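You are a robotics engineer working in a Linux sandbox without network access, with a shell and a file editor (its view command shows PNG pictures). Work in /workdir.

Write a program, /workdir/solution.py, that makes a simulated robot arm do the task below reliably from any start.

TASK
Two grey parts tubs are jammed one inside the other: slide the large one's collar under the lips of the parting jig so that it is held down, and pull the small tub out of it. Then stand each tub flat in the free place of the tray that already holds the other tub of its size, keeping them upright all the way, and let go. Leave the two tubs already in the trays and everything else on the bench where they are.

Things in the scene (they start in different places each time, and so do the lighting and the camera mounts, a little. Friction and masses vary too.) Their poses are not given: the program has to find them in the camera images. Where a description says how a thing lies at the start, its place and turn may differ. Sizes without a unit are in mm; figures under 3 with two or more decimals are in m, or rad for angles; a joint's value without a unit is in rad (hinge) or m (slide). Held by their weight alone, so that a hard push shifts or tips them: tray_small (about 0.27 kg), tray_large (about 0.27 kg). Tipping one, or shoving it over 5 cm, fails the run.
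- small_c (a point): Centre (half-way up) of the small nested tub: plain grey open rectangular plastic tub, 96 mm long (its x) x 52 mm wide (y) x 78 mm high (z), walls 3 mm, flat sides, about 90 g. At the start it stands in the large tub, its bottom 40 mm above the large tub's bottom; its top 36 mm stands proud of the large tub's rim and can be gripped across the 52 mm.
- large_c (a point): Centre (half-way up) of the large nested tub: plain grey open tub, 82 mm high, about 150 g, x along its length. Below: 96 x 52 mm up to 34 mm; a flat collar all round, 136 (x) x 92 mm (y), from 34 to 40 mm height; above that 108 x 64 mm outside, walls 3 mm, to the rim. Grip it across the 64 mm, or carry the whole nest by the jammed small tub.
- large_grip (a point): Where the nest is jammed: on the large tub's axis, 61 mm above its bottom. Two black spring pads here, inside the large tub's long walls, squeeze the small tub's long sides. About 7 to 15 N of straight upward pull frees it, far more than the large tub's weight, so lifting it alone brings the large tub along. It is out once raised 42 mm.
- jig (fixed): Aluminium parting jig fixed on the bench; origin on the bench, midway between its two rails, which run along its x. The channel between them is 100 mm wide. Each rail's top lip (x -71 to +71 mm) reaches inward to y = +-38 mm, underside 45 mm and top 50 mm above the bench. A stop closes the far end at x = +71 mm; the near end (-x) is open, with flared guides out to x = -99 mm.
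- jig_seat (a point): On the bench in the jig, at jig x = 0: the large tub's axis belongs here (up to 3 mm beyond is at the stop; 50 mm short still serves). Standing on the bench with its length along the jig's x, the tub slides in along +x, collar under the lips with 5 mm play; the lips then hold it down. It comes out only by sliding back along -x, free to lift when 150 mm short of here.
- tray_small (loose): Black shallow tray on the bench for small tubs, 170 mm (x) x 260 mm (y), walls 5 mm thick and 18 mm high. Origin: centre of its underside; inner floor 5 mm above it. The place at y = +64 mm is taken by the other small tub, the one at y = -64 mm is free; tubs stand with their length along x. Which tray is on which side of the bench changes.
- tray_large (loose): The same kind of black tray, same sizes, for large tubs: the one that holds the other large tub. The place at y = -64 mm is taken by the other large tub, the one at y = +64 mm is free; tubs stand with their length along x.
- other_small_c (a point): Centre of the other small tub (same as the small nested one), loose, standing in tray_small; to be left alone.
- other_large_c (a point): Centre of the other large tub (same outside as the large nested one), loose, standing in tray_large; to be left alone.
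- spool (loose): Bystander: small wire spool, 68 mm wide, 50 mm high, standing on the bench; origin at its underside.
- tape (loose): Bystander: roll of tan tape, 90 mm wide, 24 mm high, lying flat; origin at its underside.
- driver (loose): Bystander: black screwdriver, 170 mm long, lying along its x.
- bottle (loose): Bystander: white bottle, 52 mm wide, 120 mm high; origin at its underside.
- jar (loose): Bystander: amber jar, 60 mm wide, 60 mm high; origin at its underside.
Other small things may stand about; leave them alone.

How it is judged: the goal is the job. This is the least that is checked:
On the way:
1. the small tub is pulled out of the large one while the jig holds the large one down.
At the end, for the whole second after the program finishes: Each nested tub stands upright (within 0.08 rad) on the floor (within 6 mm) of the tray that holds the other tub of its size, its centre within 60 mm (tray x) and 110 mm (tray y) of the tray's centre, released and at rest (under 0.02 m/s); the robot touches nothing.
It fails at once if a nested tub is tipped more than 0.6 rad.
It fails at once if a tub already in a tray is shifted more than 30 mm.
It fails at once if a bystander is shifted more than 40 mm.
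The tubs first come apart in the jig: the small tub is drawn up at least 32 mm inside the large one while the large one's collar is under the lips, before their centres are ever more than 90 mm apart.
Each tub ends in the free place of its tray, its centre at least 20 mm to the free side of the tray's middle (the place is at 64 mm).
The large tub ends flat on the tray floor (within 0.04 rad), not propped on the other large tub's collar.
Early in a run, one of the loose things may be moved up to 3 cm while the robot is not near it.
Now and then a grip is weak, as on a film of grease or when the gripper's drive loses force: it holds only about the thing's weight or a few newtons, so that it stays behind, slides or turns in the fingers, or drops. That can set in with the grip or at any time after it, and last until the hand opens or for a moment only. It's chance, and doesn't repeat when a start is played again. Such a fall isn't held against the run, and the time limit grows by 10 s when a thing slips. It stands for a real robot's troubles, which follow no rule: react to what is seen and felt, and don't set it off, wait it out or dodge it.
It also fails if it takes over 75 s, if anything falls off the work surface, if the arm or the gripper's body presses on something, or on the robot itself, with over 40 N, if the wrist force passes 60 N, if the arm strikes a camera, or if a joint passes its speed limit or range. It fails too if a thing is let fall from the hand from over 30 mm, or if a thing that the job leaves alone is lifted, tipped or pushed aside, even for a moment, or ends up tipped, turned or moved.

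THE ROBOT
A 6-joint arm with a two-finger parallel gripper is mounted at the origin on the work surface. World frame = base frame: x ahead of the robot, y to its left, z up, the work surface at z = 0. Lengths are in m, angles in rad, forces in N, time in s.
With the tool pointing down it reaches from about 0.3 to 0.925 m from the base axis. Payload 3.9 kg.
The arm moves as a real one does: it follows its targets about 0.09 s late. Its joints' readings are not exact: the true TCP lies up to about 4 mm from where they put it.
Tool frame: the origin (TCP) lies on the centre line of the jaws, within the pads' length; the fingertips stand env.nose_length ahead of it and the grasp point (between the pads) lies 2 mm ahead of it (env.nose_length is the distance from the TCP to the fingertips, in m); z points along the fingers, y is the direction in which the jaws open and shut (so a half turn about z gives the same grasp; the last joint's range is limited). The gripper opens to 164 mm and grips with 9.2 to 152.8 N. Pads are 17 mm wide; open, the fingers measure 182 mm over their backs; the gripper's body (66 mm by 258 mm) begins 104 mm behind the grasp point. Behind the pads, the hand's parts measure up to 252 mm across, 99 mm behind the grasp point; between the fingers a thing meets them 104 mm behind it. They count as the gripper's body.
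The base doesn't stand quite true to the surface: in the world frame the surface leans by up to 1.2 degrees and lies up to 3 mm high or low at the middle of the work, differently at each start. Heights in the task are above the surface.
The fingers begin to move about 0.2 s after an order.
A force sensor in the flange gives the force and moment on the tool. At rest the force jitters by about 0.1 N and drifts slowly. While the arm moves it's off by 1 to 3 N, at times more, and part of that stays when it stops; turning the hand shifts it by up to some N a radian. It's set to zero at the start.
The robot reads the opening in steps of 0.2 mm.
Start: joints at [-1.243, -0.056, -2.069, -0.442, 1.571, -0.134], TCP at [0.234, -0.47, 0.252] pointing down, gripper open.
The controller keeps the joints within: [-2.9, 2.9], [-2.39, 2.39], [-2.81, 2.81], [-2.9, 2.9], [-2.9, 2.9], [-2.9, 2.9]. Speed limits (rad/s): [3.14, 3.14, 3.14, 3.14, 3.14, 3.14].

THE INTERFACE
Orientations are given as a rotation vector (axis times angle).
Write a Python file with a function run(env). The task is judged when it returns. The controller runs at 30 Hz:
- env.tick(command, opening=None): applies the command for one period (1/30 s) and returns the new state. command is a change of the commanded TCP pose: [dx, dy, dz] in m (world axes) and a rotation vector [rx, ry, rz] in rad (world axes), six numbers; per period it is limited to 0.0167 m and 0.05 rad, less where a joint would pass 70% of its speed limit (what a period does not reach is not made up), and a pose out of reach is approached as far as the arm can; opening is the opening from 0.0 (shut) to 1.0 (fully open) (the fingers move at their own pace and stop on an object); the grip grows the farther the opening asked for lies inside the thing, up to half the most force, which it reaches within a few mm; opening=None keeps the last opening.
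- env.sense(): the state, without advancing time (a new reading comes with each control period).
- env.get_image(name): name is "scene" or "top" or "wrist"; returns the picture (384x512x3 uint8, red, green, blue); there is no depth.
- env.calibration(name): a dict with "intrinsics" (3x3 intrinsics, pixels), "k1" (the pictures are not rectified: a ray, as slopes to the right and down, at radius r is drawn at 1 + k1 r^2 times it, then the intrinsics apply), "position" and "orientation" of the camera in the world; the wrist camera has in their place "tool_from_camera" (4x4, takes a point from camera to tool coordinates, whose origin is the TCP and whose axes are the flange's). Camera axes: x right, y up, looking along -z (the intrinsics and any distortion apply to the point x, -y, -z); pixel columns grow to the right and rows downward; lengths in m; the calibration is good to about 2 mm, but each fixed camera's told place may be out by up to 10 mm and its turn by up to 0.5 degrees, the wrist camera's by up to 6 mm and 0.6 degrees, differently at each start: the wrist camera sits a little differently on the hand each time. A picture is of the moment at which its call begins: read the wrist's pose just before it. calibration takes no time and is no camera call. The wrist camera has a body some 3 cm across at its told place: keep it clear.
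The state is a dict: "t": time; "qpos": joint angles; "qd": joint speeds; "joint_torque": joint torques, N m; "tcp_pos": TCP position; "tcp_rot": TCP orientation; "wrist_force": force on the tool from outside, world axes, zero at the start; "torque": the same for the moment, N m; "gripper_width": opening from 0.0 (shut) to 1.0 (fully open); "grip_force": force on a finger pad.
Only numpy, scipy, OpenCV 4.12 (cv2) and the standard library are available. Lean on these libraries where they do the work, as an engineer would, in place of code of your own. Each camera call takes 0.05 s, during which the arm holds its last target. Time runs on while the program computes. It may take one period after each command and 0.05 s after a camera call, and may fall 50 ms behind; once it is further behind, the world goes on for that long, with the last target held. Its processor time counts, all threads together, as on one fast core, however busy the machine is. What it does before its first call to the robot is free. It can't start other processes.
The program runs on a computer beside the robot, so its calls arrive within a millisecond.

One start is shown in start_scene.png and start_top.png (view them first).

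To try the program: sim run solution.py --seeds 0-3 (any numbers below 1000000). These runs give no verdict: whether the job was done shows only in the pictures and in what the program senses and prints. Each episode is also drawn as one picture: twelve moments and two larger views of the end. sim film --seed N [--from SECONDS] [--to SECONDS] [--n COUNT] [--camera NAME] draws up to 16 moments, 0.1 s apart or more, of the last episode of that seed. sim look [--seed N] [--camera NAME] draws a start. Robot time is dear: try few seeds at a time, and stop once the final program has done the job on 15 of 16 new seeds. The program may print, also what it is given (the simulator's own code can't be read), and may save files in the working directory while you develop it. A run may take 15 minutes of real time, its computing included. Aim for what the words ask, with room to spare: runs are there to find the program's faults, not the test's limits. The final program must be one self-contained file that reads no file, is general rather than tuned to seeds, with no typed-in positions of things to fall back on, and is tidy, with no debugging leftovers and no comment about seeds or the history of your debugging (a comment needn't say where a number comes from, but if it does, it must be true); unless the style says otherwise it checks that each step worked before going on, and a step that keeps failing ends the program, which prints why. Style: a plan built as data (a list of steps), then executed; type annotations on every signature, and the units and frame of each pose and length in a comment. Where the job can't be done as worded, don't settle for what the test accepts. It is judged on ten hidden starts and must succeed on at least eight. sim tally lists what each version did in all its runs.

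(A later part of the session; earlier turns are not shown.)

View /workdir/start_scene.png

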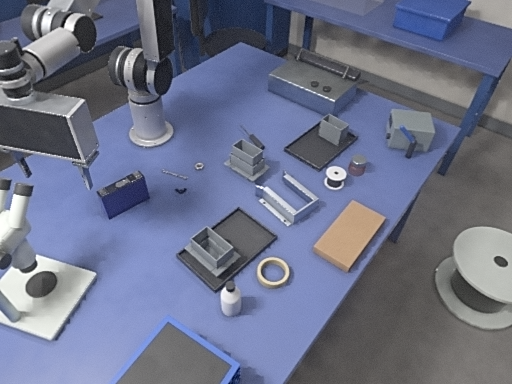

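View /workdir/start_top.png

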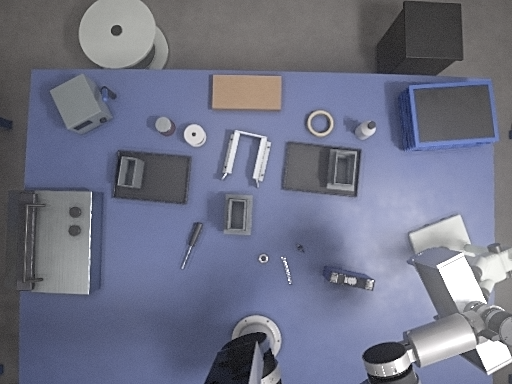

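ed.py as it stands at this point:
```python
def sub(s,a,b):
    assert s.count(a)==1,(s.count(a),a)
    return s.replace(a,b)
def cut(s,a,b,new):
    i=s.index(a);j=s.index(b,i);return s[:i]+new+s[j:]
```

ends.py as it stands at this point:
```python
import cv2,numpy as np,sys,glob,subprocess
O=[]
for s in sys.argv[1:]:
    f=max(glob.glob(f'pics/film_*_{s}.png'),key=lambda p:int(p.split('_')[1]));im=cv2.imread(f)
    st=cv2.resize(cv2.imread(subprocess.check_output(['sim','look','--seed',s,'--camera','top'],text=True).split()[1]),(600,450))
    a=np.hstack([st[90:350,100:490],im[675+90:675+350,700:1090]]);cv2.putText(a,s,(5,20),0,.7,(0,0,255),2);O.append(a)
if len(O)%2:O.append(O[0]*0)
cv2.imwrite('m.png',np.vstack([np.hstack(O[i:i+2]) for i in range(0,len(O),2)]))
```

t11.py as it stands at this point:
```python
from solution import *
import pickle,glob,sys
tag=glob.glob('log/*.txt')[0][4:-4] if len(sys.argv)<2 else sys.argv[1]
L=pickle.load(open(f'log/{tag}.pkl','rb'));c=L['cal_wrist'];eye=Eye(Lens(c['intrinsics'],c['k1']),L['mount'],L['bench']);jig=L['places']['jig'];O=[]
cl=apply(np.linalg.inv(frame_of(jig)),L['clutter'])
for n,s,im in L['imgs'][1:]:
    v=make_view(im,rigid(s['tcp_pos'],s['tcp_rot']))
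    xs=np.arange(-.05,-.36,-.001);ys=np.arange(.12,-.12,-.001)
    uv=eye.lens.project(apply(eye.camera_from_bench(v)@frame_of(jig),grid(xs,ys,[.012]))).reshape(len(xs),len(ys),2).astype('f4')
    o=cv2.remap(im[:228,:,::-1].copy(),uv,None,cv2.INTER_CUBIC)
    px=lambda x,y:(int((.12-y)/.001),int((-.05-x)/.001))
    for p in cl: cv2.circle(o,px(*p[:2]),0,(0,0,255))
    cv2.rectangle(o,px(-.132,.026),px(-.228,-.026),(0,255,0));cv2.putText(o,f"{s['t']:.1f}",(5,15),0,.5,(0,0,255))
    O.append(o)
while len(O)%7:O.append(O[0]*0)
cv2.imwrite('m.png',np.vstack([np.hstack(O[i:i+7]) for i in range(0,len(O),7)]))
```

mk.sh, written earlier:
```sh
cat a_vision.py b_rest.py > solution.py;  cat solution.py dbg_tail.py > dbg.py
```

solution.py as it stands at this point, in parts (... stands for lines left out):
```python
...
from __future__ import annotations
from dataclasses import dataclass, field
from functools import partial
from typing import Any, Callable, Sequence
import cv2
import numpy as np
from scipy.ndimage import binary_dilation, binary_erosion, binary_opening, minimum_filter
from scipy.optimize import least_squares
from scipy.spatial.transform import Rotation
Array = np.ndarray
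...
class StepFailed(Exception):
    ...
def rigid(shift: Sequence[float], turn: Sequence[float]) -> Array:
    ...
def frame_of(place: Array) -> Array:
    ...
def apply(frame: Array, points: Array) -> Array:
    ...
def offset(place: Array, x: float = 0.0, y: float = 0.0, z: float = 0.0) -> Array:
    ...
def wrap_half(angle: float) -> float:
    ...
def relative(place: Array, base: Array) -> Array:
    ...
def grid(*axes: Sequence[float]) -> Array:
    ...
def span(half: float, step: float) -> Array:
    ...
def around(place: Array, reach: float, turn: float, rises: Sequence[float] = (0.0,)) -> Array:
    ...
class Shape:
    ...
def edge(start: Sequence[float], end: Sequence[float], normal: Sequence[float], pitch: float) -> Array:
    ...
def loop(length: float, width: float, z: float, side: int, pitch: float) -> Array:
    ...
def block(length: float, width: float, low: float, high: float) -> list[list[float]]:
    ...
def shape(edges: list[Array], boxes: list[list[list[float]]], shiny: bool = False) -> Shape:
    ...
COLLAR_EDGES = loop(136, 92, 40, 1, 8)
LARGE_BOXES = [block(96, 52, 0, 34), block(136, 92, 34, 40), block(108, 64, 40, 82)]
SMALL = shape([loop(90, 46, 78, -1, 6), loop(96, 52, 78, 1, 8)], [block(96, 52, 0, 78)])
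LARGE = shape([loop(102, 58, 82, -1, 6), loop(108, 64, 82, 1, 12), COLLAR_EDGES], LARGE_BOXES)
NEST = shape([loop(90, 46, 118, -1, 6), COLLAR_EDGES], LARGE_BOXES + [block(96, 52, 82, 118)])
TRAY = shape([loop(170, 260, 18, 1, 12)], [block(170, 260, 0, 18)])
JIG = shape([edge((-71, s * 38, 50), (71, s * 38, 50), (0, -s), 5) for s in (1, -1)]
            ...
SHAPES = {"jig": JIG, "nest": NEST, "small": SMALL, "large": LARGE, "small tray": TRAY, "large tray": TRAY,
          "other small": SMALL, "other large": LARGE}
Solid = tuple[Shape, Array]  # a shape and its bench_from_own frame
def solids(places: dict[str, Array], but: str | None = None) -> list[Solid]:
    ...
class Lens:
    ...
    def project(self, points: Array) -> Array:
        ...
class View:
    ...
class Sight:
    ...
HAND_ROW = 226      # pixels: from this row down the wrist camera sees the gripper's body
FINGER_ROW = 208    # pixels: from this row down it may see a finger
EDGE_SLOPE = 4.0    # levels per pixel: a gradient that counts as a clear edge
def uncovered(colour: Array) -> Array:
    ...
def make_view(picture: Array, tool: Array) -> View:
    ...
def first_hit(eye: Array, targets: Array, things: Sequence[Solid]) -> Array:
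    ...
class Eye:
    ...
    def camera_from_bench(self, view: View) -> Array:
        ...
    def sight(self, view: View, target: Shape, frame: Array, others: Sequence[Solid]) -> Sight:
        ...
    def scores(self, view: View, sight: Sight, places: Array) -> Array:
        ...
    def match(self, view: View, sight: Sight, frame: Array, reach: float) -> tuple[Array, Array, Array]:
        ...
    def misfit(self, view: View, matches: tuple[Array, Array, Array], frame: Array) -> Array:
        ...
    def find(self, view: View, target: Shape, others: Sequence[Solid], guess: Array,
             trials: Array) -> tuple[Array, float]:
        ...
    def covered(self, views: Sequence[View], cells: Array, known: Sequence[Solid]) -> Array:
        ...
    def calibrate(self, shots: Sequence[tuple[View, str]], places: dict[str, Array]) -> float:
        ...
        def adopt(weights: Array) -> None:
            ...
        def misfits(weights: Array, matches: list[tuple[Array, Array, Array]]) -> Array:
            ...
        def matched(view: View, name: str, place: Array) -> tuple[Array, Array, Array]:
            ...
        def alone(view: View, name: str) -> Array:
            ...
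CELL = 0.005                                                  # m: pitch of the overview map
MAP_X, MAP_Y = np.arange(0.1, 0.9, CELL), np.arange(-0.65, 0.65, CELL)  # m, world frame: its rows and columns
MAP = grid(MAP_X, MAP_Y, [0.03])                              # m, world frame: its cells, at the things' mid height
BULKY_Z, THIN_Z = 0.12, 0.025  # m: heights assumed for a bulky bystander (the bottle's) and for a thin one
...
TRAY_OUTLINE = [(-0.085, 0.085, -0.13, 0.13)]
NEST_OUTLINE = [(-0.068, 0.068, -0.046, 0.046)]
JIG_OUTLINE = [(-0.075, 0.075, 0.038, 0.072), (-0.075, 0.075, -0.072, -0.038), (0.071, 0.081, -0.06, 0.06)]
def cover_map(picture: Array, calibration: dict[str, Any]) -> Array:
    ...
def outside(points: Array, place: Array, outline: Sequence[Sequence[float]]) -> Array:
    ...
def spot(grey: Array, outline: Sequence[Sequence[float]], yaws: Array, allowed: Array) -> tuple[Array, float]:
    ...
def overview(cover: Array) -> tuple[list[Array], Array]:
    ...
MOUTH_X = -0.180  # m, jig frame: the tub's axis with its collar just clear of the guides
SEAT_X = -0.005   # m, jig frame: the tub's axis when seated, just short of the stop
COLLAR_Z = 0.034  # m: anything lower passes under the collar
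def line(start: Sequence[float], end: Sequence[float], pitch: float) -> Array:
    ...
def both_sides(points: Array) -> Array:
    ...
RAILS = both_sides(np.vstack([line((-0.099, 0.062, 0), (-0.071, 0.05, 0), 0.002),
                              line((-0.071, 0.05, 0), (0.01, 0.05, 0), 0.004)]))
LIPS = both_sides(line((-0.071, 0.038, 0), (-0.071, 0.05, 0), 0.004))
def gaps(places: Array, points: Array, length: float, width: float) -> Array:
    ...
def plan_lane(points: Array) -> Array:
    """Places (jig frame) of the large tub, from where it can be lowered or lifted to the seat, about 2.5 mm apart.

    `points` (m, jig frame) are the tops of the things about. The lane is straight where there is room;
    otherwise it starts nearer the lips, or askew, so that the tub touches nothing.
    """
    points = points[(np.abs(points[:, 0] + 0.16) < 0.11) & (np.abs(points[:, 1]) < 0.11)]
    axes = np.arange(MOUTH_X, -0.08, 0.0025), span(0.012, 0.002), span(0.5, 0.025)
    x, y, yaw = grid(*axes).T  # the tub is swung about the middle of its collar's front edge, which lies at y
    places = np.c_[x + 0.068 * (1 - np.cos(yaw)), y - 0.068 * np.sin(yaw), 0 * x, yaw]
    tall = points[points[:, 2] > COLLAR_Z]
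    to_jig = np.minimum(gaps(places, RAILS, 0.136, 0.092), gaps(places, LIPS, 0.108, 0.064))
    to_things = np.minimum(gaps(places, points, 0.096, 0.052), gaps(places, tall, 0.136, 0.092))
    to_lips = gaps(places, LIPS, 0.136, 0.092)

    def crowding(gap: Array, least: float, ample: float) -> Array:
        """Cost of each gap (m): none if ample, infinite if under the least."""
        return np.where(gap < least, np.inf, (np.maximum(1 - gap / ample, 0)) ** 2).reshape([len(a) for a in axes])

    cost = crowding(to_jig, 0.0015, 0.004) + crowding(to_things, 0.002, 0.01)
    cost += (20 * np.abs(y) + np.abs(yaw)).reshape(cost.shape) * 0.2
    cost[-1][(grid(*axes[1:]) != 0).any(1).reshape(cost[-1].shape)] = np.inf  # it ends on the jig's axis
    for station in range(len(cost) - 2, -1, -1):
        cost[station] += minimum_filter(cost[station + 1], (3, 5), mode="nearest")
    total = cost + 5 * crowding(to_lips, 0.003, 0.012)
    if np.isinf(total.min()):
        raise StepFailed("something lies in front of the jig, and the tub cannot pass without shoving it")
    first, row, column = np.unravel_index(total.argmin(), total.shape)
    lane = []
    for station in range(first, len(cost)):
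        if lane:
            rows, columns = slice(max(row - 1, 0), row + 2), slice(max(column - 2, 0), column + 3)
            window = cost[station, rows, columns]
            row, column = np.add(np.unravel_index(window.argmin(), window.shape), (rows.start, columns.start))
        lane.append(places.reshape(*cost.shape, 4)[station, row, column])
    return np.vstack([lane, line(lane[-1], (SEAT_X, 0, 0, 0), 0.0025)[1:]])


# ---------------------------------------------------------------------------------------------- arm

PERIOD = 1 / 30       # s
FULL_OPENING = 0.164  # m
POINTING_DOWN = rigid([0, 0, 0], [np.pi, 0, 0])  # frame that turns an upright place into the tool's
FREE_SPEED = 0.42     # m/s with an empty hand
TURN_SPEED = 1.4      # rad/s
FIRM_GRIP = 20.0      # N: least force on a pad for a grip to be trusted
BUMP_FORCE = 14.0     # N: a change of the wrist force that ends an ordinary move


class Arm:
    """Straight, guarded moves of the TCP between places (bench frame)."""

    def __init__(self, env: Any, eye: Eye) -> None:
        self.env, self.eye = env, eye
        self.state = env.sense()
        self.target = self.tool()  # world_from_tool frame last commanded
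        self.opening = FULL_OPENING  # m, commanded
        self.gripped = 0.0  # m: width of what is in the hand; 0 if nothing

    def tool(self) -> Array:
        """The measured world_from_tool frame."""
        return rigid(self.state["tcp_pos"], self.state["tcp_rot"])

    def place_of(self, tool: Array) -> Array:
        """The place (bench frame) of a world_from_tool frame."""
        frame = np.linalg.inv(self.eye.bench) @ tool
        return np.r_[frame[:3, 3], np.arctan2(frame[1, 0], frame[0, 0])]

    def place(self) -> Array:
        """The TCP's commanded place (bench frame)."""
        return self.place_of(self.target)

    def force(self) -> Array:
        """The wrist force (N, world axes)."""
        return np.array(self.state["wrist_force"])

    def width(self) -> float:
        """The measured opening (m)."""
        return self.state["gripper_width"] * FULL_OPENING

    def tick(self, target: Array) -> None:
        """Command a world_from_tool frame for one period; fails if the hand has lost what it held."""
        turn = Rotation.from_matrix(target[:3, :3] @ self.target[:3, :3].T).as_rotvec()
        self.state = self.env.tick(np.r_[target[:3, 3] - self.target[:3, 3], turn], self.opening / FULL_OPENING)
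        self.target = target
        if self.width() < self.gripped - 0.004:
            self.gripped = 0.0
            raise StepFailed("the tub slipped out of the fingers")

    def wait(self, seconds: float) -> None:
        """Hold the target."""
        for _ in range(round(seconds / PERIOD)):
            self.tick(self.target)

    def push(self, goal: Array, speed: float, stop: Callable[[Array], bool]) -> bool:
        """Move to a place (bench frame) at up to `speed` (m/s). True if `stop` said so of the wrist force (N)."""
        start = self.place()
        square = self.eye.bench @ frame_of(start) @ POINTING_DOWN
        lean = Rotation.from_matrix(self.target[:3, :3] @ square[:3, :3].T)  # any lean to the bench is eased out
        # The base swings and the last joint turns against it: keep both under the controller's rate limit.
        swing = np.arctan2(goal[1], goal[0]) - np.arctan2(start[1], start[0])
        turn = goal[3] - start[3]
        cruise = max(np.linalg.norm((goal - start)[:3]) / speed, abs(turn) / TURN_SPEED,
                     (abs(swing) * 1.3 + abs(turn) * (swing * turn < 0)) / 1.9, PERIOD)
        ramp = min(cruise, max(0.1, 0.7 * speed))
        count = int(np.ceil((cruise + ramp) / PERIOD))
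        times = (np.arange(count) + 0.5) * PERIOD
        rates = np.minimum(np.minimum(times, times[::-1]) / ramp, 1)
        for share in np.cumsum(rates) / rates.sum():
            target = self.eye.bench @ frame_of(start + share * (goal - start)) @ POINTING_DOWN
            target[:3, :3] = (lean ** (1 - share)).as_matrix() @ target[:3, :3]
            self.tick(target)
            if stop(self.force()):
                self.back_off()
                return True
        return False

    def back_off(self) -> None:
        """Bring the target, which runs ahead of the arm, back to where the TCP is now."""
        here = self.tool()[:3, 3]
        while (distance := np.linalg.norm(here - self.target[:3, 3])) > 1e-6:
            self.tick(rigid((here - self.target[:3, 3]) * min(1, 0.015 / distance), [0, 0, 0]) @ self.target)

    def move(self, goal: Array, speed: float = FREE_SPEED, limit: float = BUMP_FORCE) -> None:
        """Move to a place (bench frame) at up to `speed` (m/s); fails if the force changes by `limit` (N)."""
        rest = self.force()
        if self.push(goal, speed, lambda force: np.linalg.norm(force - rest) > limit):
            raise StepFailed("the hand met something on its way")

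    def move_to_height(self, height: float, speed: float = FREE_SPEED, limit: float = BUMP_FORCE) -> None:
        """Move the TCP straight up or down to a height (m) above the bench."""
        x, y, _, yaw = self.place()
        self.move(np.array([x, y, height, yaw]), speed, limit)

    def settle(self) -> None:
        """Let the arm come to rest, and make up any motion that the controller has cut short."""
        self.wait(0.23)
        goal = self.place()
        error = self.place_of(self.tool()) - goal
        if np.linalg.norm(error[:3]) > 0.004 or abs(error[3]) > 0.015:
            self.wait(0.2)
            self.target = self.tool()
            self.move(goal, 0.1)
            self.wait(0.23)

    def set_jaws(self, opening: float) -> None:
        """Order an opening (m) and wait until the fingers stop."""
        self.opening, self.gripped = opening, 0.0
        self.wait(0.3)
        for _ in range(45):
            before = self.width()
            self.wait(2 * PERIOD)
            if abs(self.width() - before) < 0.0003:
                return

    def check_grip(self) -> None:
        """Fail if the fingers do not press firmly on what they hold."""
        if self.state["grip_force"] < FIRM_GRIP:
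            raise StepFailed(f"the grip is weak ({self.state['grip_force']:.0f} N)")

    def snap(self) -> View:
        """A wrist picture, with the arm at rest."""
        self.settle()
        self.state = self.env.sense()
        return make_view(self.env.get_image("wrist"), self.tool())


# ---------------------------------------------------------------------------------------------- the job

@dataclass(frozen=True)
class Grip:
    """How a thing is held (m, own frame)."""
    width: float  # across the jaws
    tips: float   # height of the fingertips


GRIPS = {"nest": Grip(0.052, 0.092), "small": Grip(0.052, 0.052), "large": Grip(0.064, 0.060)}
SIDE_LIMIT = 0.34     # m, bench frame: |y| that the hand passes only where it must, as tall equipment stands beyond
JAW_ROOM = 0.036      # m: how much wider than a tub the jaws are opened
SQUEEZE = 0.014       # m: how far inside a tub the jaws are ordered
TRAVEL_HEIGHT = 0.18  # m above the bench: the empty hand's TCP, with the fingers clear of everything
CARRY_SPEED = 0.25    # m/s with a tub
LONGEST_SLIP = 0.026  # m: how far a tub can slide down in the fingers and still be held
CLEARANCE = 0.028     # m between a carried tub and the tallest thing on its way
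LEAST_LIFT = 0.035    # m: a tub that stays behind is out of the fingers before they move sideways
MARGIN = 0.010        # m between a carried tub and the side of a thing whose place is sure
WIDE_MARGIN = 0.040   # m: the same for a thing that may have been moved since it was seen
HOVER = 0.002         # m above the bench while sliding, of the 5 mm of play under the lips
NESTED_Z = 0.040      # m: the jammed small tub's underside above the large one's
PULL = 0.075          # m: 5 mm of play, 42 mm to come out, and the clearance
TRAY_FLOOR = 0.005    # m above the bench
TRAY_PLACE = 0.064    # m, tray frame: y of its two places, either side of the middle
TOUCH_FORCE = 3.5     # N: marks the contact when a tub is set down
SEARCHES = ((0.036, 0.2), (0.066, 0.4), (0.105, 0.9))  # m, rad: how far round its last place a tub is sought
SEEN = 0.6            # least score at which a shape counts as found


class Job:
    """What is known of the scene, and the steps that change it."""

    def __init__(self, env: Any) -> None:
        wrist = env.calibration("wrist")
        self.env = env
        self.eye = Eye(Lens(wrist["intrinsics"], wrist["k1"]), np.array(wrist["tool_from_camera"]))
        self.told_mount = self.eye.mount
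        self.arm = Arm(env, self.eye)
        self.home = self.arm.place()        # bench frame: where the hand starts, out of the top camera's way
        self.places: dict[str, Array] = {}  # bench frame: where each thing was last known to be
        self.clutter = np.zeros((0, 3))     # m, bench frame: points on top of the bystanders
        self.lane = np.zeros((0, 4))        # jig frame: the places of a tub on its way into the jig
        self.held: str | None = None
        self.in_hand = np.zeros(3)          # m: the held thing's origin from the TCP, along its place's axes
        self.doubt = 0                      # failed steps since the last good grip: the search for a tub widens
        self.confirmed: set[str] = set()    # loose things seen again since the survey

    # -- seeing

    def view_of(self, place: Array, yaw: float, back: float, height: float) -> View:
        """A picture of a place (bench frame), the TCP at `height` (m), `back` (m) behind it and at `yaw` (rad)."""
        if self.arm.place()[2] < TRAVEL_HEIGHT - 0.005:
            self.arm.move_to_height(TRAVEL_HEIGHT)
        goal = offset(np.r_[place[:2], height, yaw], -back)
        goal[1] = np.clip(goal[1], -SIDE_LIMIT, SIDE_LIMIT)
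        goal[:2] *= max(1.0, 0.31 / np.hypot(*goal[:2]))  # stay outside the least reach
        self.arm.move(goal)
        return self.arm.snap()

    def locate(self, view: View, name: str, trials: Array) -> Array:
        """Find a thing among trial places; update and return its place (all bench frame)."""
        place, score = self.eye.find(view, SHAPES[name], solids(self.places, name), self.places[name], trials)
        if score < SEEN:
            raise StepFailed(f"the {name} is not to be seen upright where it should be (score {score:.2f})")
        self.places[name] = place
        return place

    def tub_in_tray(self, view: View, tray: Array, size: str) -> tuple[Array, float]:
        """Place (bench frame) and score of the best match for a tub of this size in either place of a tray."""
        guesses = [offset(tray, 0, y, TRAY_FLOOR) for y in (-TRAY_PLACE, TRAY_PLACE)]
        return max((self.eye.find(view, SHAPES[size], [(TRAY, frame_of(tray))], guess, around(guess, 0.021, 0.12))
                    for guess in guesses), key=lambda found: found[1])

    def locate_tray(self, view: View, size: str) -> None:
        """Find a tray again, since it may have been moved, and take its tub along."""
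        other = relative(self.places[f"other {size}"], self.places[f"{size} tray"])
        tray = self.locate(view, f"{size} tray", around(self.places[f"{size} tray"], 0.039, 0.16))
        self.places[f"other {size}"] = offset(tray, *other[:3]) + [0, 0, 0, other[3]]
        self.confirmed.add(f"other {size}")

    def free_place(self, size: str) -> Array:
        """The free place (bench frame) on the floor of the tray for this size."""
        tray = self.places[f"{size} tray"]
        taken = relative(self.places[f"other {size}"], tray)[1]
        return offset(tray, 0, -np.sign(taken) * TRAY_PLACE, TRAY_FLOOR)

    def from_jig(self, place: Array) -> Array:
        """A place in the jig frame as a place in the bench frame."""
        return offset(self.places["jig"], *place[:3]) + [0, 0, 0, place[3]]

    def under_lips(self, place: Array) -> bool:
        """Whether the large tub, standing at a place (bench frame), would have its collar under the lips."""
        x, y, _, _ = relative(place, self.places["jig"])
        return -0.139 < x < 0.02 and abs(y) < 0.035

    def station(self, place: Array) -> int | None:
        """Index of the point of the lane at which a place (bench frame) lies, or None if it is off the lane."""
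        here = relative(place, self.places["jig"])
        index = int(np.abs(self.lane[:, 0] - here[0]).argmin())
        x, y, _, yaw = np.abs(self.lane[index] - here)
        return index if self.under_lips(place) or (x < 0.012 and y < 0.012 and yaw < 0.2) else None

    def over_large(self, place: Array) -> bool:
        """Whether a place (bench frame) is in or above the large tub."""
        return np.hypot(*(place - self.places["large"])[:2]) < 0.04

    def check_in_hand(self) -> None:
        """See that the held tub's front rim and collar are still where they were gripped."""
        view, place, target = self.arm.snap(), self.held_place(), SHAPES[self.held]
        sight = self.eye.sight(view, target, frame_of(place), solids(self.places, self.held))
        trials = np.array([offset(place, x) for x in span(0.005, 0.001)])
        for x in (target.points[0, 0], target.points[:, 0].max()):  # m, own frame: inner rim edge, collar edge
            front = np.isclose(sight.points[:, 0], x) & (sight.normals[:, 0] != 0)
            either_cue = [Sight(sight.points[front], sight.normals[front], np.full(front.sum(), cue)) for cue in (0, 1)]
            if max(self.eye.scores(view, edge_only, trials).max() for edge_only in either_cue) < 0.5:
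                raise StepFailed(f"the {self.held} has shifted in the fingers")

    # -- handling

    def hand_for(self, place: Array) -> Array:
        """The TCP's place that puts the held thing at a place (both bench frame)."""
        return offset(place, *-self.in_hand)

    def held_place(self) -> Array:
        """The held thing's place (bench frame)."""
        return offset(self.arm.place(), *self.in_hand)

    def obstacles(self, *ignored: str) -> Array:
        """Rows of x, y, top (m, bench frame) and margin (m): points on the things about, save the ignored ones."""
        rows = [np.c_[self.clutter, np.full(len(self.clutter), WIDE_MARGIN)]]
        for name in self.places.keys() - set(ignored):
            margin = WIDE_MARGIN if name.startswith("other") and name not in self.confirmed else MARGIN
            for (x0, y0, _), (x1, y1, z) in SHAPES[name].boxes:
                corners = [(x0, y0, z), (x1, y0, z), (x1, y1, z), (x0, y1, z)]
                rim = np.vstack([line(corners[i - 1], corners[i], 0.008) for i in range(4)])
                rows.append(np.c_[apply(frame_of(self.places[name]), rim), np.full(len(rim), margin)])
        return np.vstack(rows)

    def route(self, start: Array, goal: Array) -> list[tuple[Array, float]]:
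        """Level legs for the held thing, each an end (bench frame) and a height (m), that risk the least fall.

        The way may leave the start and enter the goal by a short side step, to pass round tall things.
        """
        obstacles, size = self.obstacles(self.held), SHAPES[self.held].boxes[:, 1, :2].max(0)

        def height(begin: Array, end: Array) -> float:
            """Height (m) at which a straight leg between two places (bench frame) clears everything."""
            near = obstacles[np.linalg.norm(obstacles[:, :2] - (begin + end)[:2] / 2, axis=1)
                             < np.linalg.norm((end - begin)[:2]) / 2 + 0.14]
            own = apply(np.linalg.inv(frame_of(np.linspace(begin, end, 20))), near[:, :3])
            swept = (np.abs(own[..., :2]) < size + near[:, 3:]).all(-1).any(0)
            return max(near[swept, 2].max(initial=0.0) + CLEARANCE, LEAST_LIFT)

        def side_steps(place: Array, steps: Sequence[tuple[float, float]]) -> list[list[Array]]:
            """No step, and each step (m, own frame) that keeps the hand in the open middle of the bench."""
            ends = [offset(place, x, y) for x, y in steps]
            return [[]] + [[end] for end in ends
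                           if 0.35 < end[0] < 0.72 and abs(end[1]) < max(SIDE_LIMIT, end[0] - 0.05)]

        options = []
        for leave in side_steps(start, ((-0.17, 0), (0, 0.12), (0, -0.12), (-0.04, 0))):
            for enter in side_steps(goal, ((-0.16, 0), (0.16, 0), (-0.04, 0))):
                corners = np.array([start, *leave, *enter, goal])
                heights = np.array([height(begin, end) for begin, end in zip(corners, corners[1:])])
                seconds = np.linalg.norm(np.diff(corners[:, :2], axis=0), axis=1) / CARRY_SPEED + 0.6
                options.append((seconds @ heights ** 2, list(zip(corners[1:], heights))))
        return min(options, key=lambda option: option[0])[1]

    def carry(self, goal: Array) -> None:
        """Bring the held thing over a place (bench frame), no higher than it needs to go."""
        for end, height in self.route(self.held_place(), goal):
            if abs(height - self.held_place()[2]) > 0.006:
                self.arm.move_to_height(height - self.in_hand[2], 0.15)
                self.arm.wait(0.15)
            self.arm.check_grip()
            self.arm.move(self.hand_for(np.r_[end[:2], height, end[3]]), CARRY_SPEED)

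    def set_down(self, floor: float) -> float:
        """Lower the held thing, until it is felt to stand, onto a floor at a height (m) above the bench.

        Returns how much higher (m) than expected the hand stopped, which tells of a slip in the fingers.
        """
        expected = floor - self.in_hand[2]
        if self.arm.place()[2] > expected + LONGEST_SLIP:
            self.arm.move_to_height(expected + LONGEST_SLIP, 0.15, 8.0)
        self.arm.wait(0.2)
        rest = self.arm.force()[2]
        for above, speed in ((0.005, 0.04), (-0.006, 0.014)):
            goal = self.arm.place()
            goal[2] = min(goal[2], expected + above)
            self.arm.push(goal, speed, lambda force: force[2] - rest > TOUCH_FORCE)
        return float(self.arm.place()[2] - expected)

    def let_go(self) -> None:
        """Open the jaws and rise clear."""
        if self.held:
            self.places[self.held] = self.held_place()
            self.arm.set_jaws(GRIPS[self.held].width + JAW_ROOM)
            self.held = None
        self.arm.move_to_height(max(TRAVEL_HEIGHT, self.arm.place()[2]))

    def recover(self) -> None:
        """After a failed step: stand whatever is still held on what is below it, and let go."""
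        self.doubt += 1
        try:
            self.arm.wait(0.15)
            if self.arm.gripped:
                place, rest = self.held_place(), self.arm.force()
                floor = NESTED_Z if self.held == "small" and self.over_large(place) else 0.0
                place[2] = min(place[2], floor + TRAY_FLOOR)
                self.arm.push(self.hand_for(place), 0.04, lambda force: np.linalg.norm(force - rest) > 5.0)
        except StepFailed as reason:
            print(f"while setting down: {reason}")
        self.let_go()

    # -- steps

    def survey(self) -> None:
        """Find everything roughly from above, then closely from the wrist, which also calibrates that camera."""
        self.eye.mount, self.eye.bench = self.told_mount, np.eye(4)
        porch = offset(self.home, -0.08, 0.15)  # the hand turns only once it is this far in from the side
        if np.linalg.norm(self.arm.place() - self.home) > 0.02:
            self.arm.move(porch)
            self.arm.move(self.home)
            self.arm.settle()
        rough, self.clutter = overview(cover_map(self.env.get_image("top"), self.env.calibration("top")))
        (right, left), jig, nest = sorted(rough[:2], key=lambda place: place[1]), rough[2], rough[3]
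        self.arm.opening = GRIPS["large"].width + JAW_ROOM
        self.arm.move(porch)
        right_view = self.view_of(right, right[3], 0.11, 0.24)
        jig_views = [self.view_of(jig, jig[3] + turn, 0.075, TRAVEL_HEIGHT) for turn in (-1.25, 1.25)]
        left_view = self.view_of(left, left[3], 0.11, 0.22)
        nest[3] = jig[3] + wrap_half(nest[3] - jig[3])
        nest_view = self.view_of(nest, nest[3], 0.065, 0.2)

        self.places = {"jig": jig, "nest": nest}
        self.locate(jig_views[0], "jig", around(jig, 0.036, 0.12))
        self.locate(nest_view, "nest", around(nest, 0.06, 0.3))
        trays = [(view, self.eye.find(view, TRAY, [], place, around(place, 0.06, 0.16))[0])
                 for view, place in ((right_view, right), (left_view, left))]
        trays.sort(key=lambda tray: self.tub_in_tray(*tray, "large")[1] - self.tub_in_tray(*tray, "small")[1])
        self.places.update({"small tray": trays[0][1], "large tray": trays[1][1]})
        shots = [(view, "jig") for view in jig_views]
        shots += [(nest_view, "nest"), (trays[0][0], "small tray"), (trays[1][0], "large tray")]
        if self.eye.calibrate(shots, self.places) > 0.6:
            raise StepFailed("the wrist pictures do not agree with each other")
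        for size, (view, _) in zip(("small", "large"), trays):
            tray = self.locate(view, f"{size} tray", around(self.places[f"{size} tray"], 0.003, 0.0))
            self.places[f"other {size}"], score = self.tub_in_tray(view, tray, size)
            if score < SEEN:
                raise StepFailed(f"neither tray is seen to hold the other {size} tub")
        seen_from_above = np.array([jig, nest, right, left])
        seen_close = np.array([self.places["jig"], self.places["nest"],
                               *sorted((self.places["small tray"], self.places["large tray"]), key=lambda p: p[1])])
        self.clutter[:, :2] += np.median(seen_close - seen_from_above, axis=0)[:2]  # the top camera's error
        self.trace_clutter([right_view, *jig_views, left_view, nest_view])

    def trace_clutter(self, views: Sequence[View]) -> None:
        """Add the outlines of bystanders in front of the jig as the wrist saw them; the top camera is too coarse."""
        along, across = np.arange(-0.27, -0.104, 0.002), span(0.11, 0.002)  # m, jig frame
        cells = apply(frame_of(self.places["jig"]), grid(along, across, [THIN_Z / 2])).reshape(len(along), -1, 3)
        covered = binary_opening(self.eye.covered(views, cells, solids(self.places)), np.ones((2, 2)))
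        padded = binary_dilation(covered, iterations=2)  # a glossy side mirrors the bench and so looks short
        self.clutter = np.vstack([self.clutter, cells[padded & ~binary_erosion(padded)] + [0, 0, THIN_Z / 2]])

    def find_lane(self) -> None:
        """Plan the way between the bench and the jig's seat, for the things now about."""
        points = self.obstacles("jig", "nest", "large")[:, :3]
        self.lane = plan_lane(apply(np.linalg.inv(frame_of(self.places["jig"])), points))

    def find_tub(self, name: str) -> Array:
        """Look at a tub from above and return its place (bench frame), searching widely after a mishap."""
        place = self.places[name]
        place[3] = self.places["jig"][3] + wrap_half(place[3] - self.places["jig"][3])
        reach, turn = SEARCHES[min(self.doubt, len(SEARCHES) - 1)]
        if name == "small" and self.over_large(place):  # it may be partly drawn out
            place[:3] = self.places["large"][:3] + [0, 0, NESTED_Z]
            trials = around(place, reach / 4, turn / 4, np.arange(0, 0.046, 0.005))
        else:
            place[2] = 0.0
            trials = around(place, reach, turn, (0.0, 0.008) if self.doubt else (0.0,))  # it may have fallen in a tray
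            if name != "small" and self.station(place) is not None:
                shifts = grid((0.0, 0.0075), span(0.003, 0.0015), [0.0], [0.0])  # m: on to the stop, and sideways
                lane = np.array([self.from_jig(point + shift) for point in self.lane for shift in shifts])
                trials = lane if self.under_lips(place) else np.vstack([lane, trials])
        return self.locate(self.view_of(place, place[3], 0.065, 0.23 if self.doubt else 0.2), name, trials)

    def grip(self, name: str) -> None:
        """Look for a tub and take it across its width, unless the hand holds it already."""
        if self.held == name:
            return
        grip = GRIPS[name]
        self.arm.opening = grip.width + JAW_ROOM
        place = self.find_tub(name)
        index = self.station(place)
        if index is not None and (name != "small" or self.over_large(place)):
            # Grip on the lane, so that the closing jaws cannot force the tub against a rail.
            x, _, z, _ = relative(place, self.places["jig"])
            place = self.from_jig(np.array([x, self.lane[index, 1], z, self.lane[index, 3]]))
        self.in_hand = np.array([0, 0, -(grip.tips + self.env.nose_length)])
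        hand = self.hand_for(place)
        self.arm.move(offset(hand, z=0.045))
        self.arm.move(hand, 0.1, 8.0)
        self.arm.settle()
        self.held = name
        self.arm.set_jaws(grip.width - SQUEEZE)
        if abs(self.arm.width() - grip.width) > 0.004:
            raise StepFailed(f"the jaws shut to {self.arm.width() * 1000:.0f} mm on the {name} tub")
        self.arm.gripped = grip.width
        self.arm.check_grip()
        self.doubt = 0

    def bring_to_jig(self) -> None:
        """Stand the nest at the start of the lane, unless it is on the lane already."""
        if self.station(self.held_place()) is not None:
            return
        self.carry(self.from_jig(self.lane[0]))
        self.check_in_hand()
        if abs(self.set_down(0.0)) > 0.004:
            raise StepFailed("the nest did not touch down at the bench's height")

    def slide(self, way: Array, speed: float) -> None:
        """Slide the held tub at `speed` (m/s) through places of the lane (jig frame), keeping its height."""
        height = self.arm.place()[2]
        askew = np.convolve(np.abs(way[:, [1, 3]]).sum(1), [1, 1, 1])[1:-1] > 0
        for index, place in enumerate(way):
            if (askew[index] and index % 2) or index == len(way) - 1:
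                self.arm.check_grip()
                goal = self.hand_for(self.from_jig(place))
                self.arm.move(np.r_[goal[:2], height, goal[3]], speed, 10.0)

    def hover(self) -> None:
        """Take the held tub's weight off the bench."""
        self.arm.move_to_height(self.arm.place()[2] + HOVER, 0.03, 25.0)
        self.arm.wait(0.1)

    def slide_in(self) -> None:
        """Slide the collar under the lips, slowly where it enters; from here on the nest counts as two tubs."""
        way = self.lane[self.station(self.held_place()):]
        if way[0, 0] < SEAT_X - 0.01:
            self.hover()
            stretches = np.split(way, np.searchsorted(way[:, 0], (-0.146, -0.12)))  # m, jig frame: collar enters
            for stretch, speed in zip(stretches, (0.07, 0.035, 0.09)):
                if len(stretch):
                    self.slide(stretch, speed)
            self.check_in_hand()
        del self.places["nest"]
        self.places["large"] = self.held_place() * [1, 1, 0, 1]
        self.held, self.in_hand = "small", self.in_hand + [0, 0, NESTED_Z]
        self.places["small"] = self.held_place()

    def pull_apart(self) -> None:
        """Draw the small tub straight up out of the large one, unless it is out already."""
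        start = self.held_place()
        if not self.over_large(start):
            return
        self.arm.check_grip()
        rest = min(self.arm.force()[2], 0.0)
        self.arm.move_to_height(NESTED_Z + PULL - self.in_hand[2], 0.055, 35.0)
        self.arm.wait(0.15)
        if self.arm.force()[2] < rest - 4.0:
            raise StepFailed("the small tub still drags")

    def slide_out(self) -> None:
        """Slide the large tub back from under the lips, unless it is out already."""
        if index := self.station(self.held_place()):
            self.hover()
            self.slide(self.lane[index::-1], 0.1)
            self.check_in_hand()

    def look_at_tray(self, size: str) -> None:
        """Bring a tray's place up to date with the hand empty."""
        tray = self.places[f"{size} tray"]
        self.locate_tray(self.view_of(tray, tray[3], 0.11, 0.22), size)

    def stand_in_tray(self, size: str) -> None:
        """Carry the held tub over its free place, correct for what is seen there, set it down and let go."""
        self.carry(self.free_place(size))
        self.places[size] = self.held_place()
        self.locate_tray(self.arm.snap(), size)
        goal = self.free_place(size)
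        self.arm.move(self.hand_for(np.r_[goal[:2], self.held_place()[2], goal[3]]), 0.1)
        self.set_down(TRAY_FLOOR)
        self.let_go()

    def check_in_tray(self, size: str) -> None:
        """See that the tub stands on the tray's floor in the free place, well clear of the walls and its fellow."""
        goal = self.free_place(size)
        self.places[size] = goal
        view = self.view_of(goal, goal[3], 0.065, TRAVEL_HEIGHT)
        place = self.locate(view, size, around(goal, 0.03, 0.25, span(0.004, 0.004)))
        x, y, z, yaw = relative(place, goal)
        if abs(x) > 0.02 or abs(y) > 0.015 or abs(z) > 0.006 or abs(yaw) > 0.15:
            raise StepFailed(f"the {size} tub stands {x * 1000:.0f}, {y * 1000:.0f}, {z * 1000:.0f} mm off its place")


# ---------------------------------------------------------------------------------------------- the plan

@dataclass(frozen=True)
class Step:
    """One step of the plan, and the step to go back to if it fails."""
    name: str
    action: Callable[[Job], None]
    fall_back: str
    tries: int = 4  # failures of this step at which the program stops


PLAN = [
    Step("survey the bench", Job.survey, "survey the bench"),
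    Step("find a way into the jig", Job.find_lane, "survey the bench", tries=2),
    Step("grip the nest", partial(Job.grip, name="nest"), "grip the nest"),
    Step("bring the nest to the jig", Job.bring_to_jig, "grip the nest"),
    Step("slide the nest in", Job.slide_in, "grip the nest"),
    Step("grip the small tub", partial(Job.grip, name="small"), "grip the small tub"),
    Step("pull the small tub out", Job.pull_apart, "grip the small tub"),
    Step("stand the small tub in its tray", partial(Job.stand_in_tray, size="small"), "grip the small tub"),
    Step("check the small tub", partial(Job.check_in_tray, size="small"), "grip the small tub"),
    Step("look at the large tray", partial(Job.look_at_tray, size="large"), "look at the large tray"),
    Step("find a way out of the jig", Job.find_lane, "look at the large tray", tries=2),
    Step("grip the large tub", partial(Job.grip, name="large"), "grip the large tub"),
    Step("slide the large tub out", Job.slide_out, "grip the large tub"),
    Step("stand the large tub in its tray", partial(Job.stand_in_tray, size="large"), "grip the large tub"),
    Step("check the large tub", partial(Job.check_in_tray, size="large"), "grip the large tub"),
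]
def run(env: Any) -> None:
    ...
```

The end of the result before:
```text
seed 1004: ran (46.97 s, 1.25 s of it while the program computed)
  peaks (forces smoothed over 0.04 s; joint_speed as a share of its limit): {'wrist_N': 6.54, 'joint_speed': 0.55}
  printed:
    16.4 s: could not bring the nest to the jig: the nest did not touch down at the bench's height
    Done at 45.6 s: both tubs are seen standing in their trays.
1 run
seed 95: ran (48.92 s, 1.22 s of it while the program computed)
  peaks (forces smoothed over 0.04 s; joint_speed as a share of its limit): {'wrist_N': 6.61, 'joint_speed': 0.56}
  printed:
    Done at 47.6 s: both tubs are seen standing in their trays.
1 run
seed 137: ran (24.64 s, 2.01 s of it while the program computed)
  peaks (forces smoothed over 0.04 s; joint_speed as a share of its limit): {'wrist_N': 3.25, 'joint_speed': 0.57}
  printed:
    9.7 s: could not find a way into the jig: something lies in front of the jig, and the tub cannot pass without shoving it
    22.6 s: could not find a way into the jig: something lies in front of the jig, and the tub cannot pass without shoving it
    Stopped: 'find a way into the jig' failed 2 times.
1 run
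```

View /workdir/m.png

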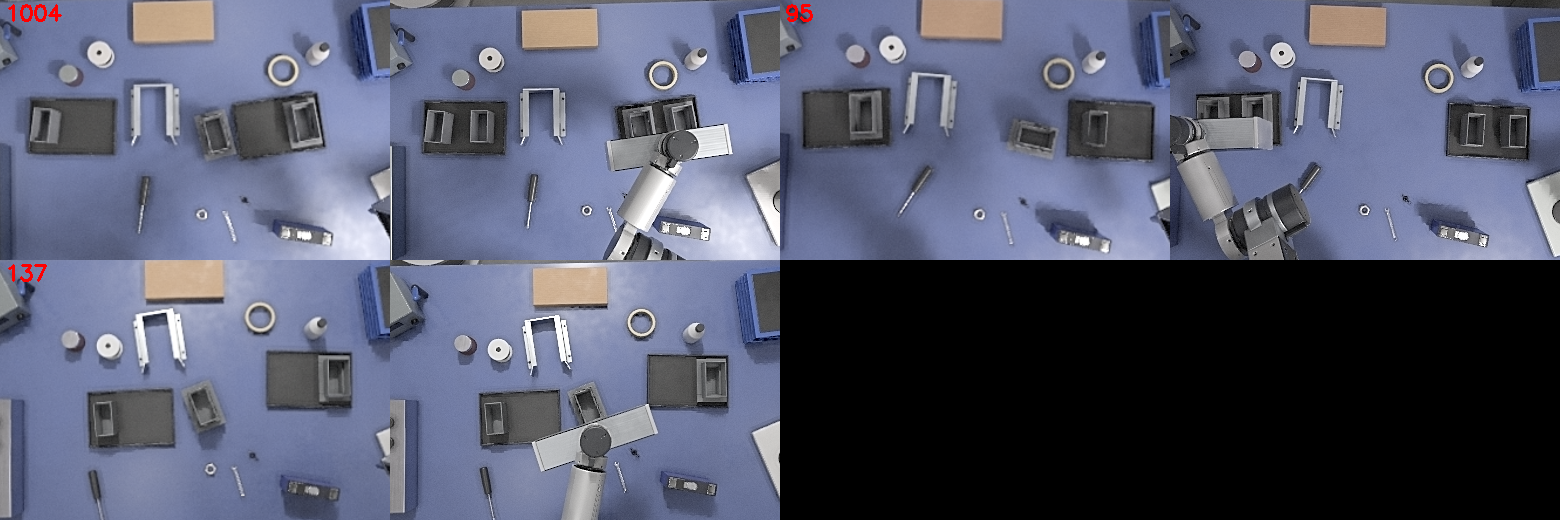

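```bash
cd /workdir; python3 - <<'E'
from ed import *
s=open('b_rest.py').read()
s=sub(s,'''        if abs(self.set_down(0.0)) > 0.004:
            raise StepFailed("the nest did not touch down at the bench's height")
''','''        early = self.set_down(0.0)
        if abs(early) > 0.004:
            raise StepFailed(f"the nest came to a stop {early * 1000:+.0f} mm from the bench's height")
''')
open('b_rest.py','w').write(s)
E
sh mk.sh; md5sum solution.py; sim run solution.py --seeds 2000-2007 | grep -v drawn; python3 ends.py $(seq 2000 2007)
```

View /workdir/m.png

```text
021fa4c86a1347fa25027159f4232448  solution.py
seed 2000: ran (47.24 s, 1.06 s of it while the program computed)
  peaks (forces smoothed over 0.04 s; joint_speed as a share of its limit): {'wrist_N': 7.24, 'joint_speed': 0.56}
  printed:
    14.9 s: could not bring the nest to the jig: the nest came to a stop +4 mm from the bench's height
    Done at 45.9 s: both tubs are seen standing in their trays.
seed 2001: ran (45.78 s, 1.07 s of it while the program computed)
  peaks (forces smoothed over 0.04 s; joint_speed as a share of its limit): {'wrist_N': 7.43, 'joint_speed': 0.56}
  printed:
    Done at 44.4 s: both tubs are seen standing in their trays.
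seed 2002: ran (47.78 s, 1.06 s of it while the program computed)
  peaks (forces smoothed over 0.04 s; joint_speed as a share of its limit): {'wrist_N': 6.79, 'joint_speed': 0.57}
  printed:
    32.8 s: could not slide the large tub out: the grip is weak (4 N)
    Done at 46.4 s: both tubs are seen standing in their trays.
seed 2003: ran (25.12 s, 2.05 s of it while the program computed)
  peaks (forces smoothed over 0.04 s; joint_speed as a share of its limit): {'wrist_N': 3.25, 'joint_speed': 0.6}
  printed:
    9.9 s: could not find a way into the jig: something lies in front of the jig, and the tub cannot pass without shoving it
    23.0 s: could not find a way into the jig: something lies in front of the jig, and the tub cannot pass without shoving it
    Stopped: 'find a way into the jig' failed 2 times.
seed 2004: ran (51.7 s, 1.2 s of it while the program computed)
  peaks (forces smoothed over 0.04 s; joint_speed as a share of its limit): {'wrist_N': 7.01, 'joint_speed': 0.59}
  printed:
    14.8 s: could not bring the nest to the jig: the nest has shifted in the fingers
    37.2 s: could not slide the large tub out: the grip is weak (11 N)
    Done at 50.4 s: both tubs are seen standing in their trays.
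seed 2005: ran (41.61 s, 1.07 s of it while the program computed)
  peaks (forces smoothed over 0.04 s; joint_speed as a share of its limit): {'wrist_N': 7.11, 'joint_speed': 0.56}
  printed:
    Done at 40.3 s: both tubs are seen standing in their trays.
seed 2006: ran (24.58 s, 1.98 s of it while the program computed)
  peaks (forces smoothed over 0.04 s; joint_speed as a share of its limit): {'wrist_N': 3.24, 'joint_speed': 0.58}
  printed:
    9.7 s: could not find a way into the jig: something lies in front of the jig, and the tub cannot pass without shoving it
    22.5 s: could not find a way into the jig: something lies in front of the jig, and the tub cannot pass without shoving it
    Stopped: 'find a way into the jig' failed 2 times.
seed 2007: ran (41.64 s, 1.07 s of it while the program computed)
  peaks (forces smoothed over 0.04 s; joint_speed as a share of its limit): {'wrist_N': 6.77, 'joint_speed': 0.58}
  printed:
    Done at 40.3 s: both tubs are seen standing in their trays.
8 run
```

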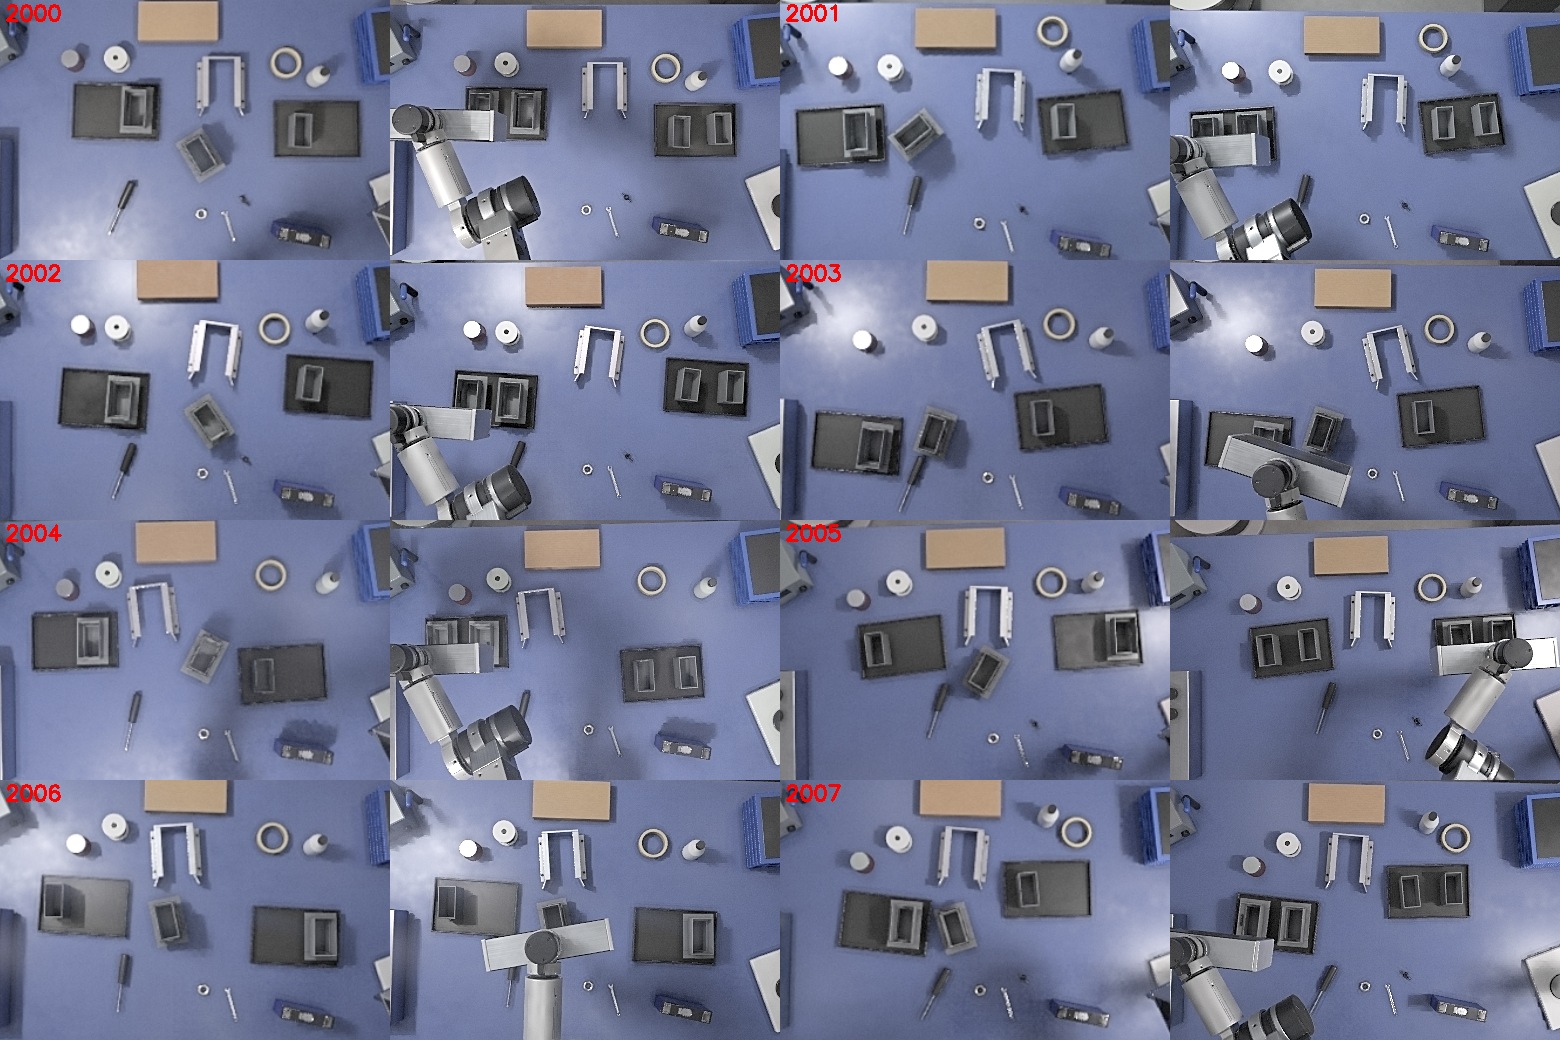

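```bash
cd /workdir; rm log/*.txt; sed 's/Job.find_lane, "survey the bench", tries=2/Job.find_lane, "survey the bench", tries=1/' dbg.py > dbg1.py; sim run dbg1.py --seeds 2006 | grep -v drawn; python3 t11.py; cp m.png a.png; sim run dbg1.py --seeds 2003 | grep log; ls log/*.txt
```

View /workdir/a.png

```text
seed 2006: ran (50.04 s, 3.91 s of it while the program computed)
  peaks (forces smoothed over 0.04 s; joint_speed as a share of its limit): {'wrist_N': 3.25, 'joint_speed': 0.58}
  printed:
    9.7 s: could not find a way into the jig: something lies in front of the jig, and the tub cannot pass without shoving it
    22.5 s: could not find a way into the jig: something lies in front of the jig, and the tub cannot pass without shoving it
    35.2 s: could not find a way into the jig: something lies in front of the jig, and the tub cannot pass without shoving it
    48.0 s: could not find a way into the jig: something lies in front of the jig, and the tub cannot pass without shoving it
    Stopped: 'find a way into the jig' failed 4 times.
    log 52b19667
1 run
    log a377cc3a
log/52b19667.txt
log/a377cc3a.txt
```

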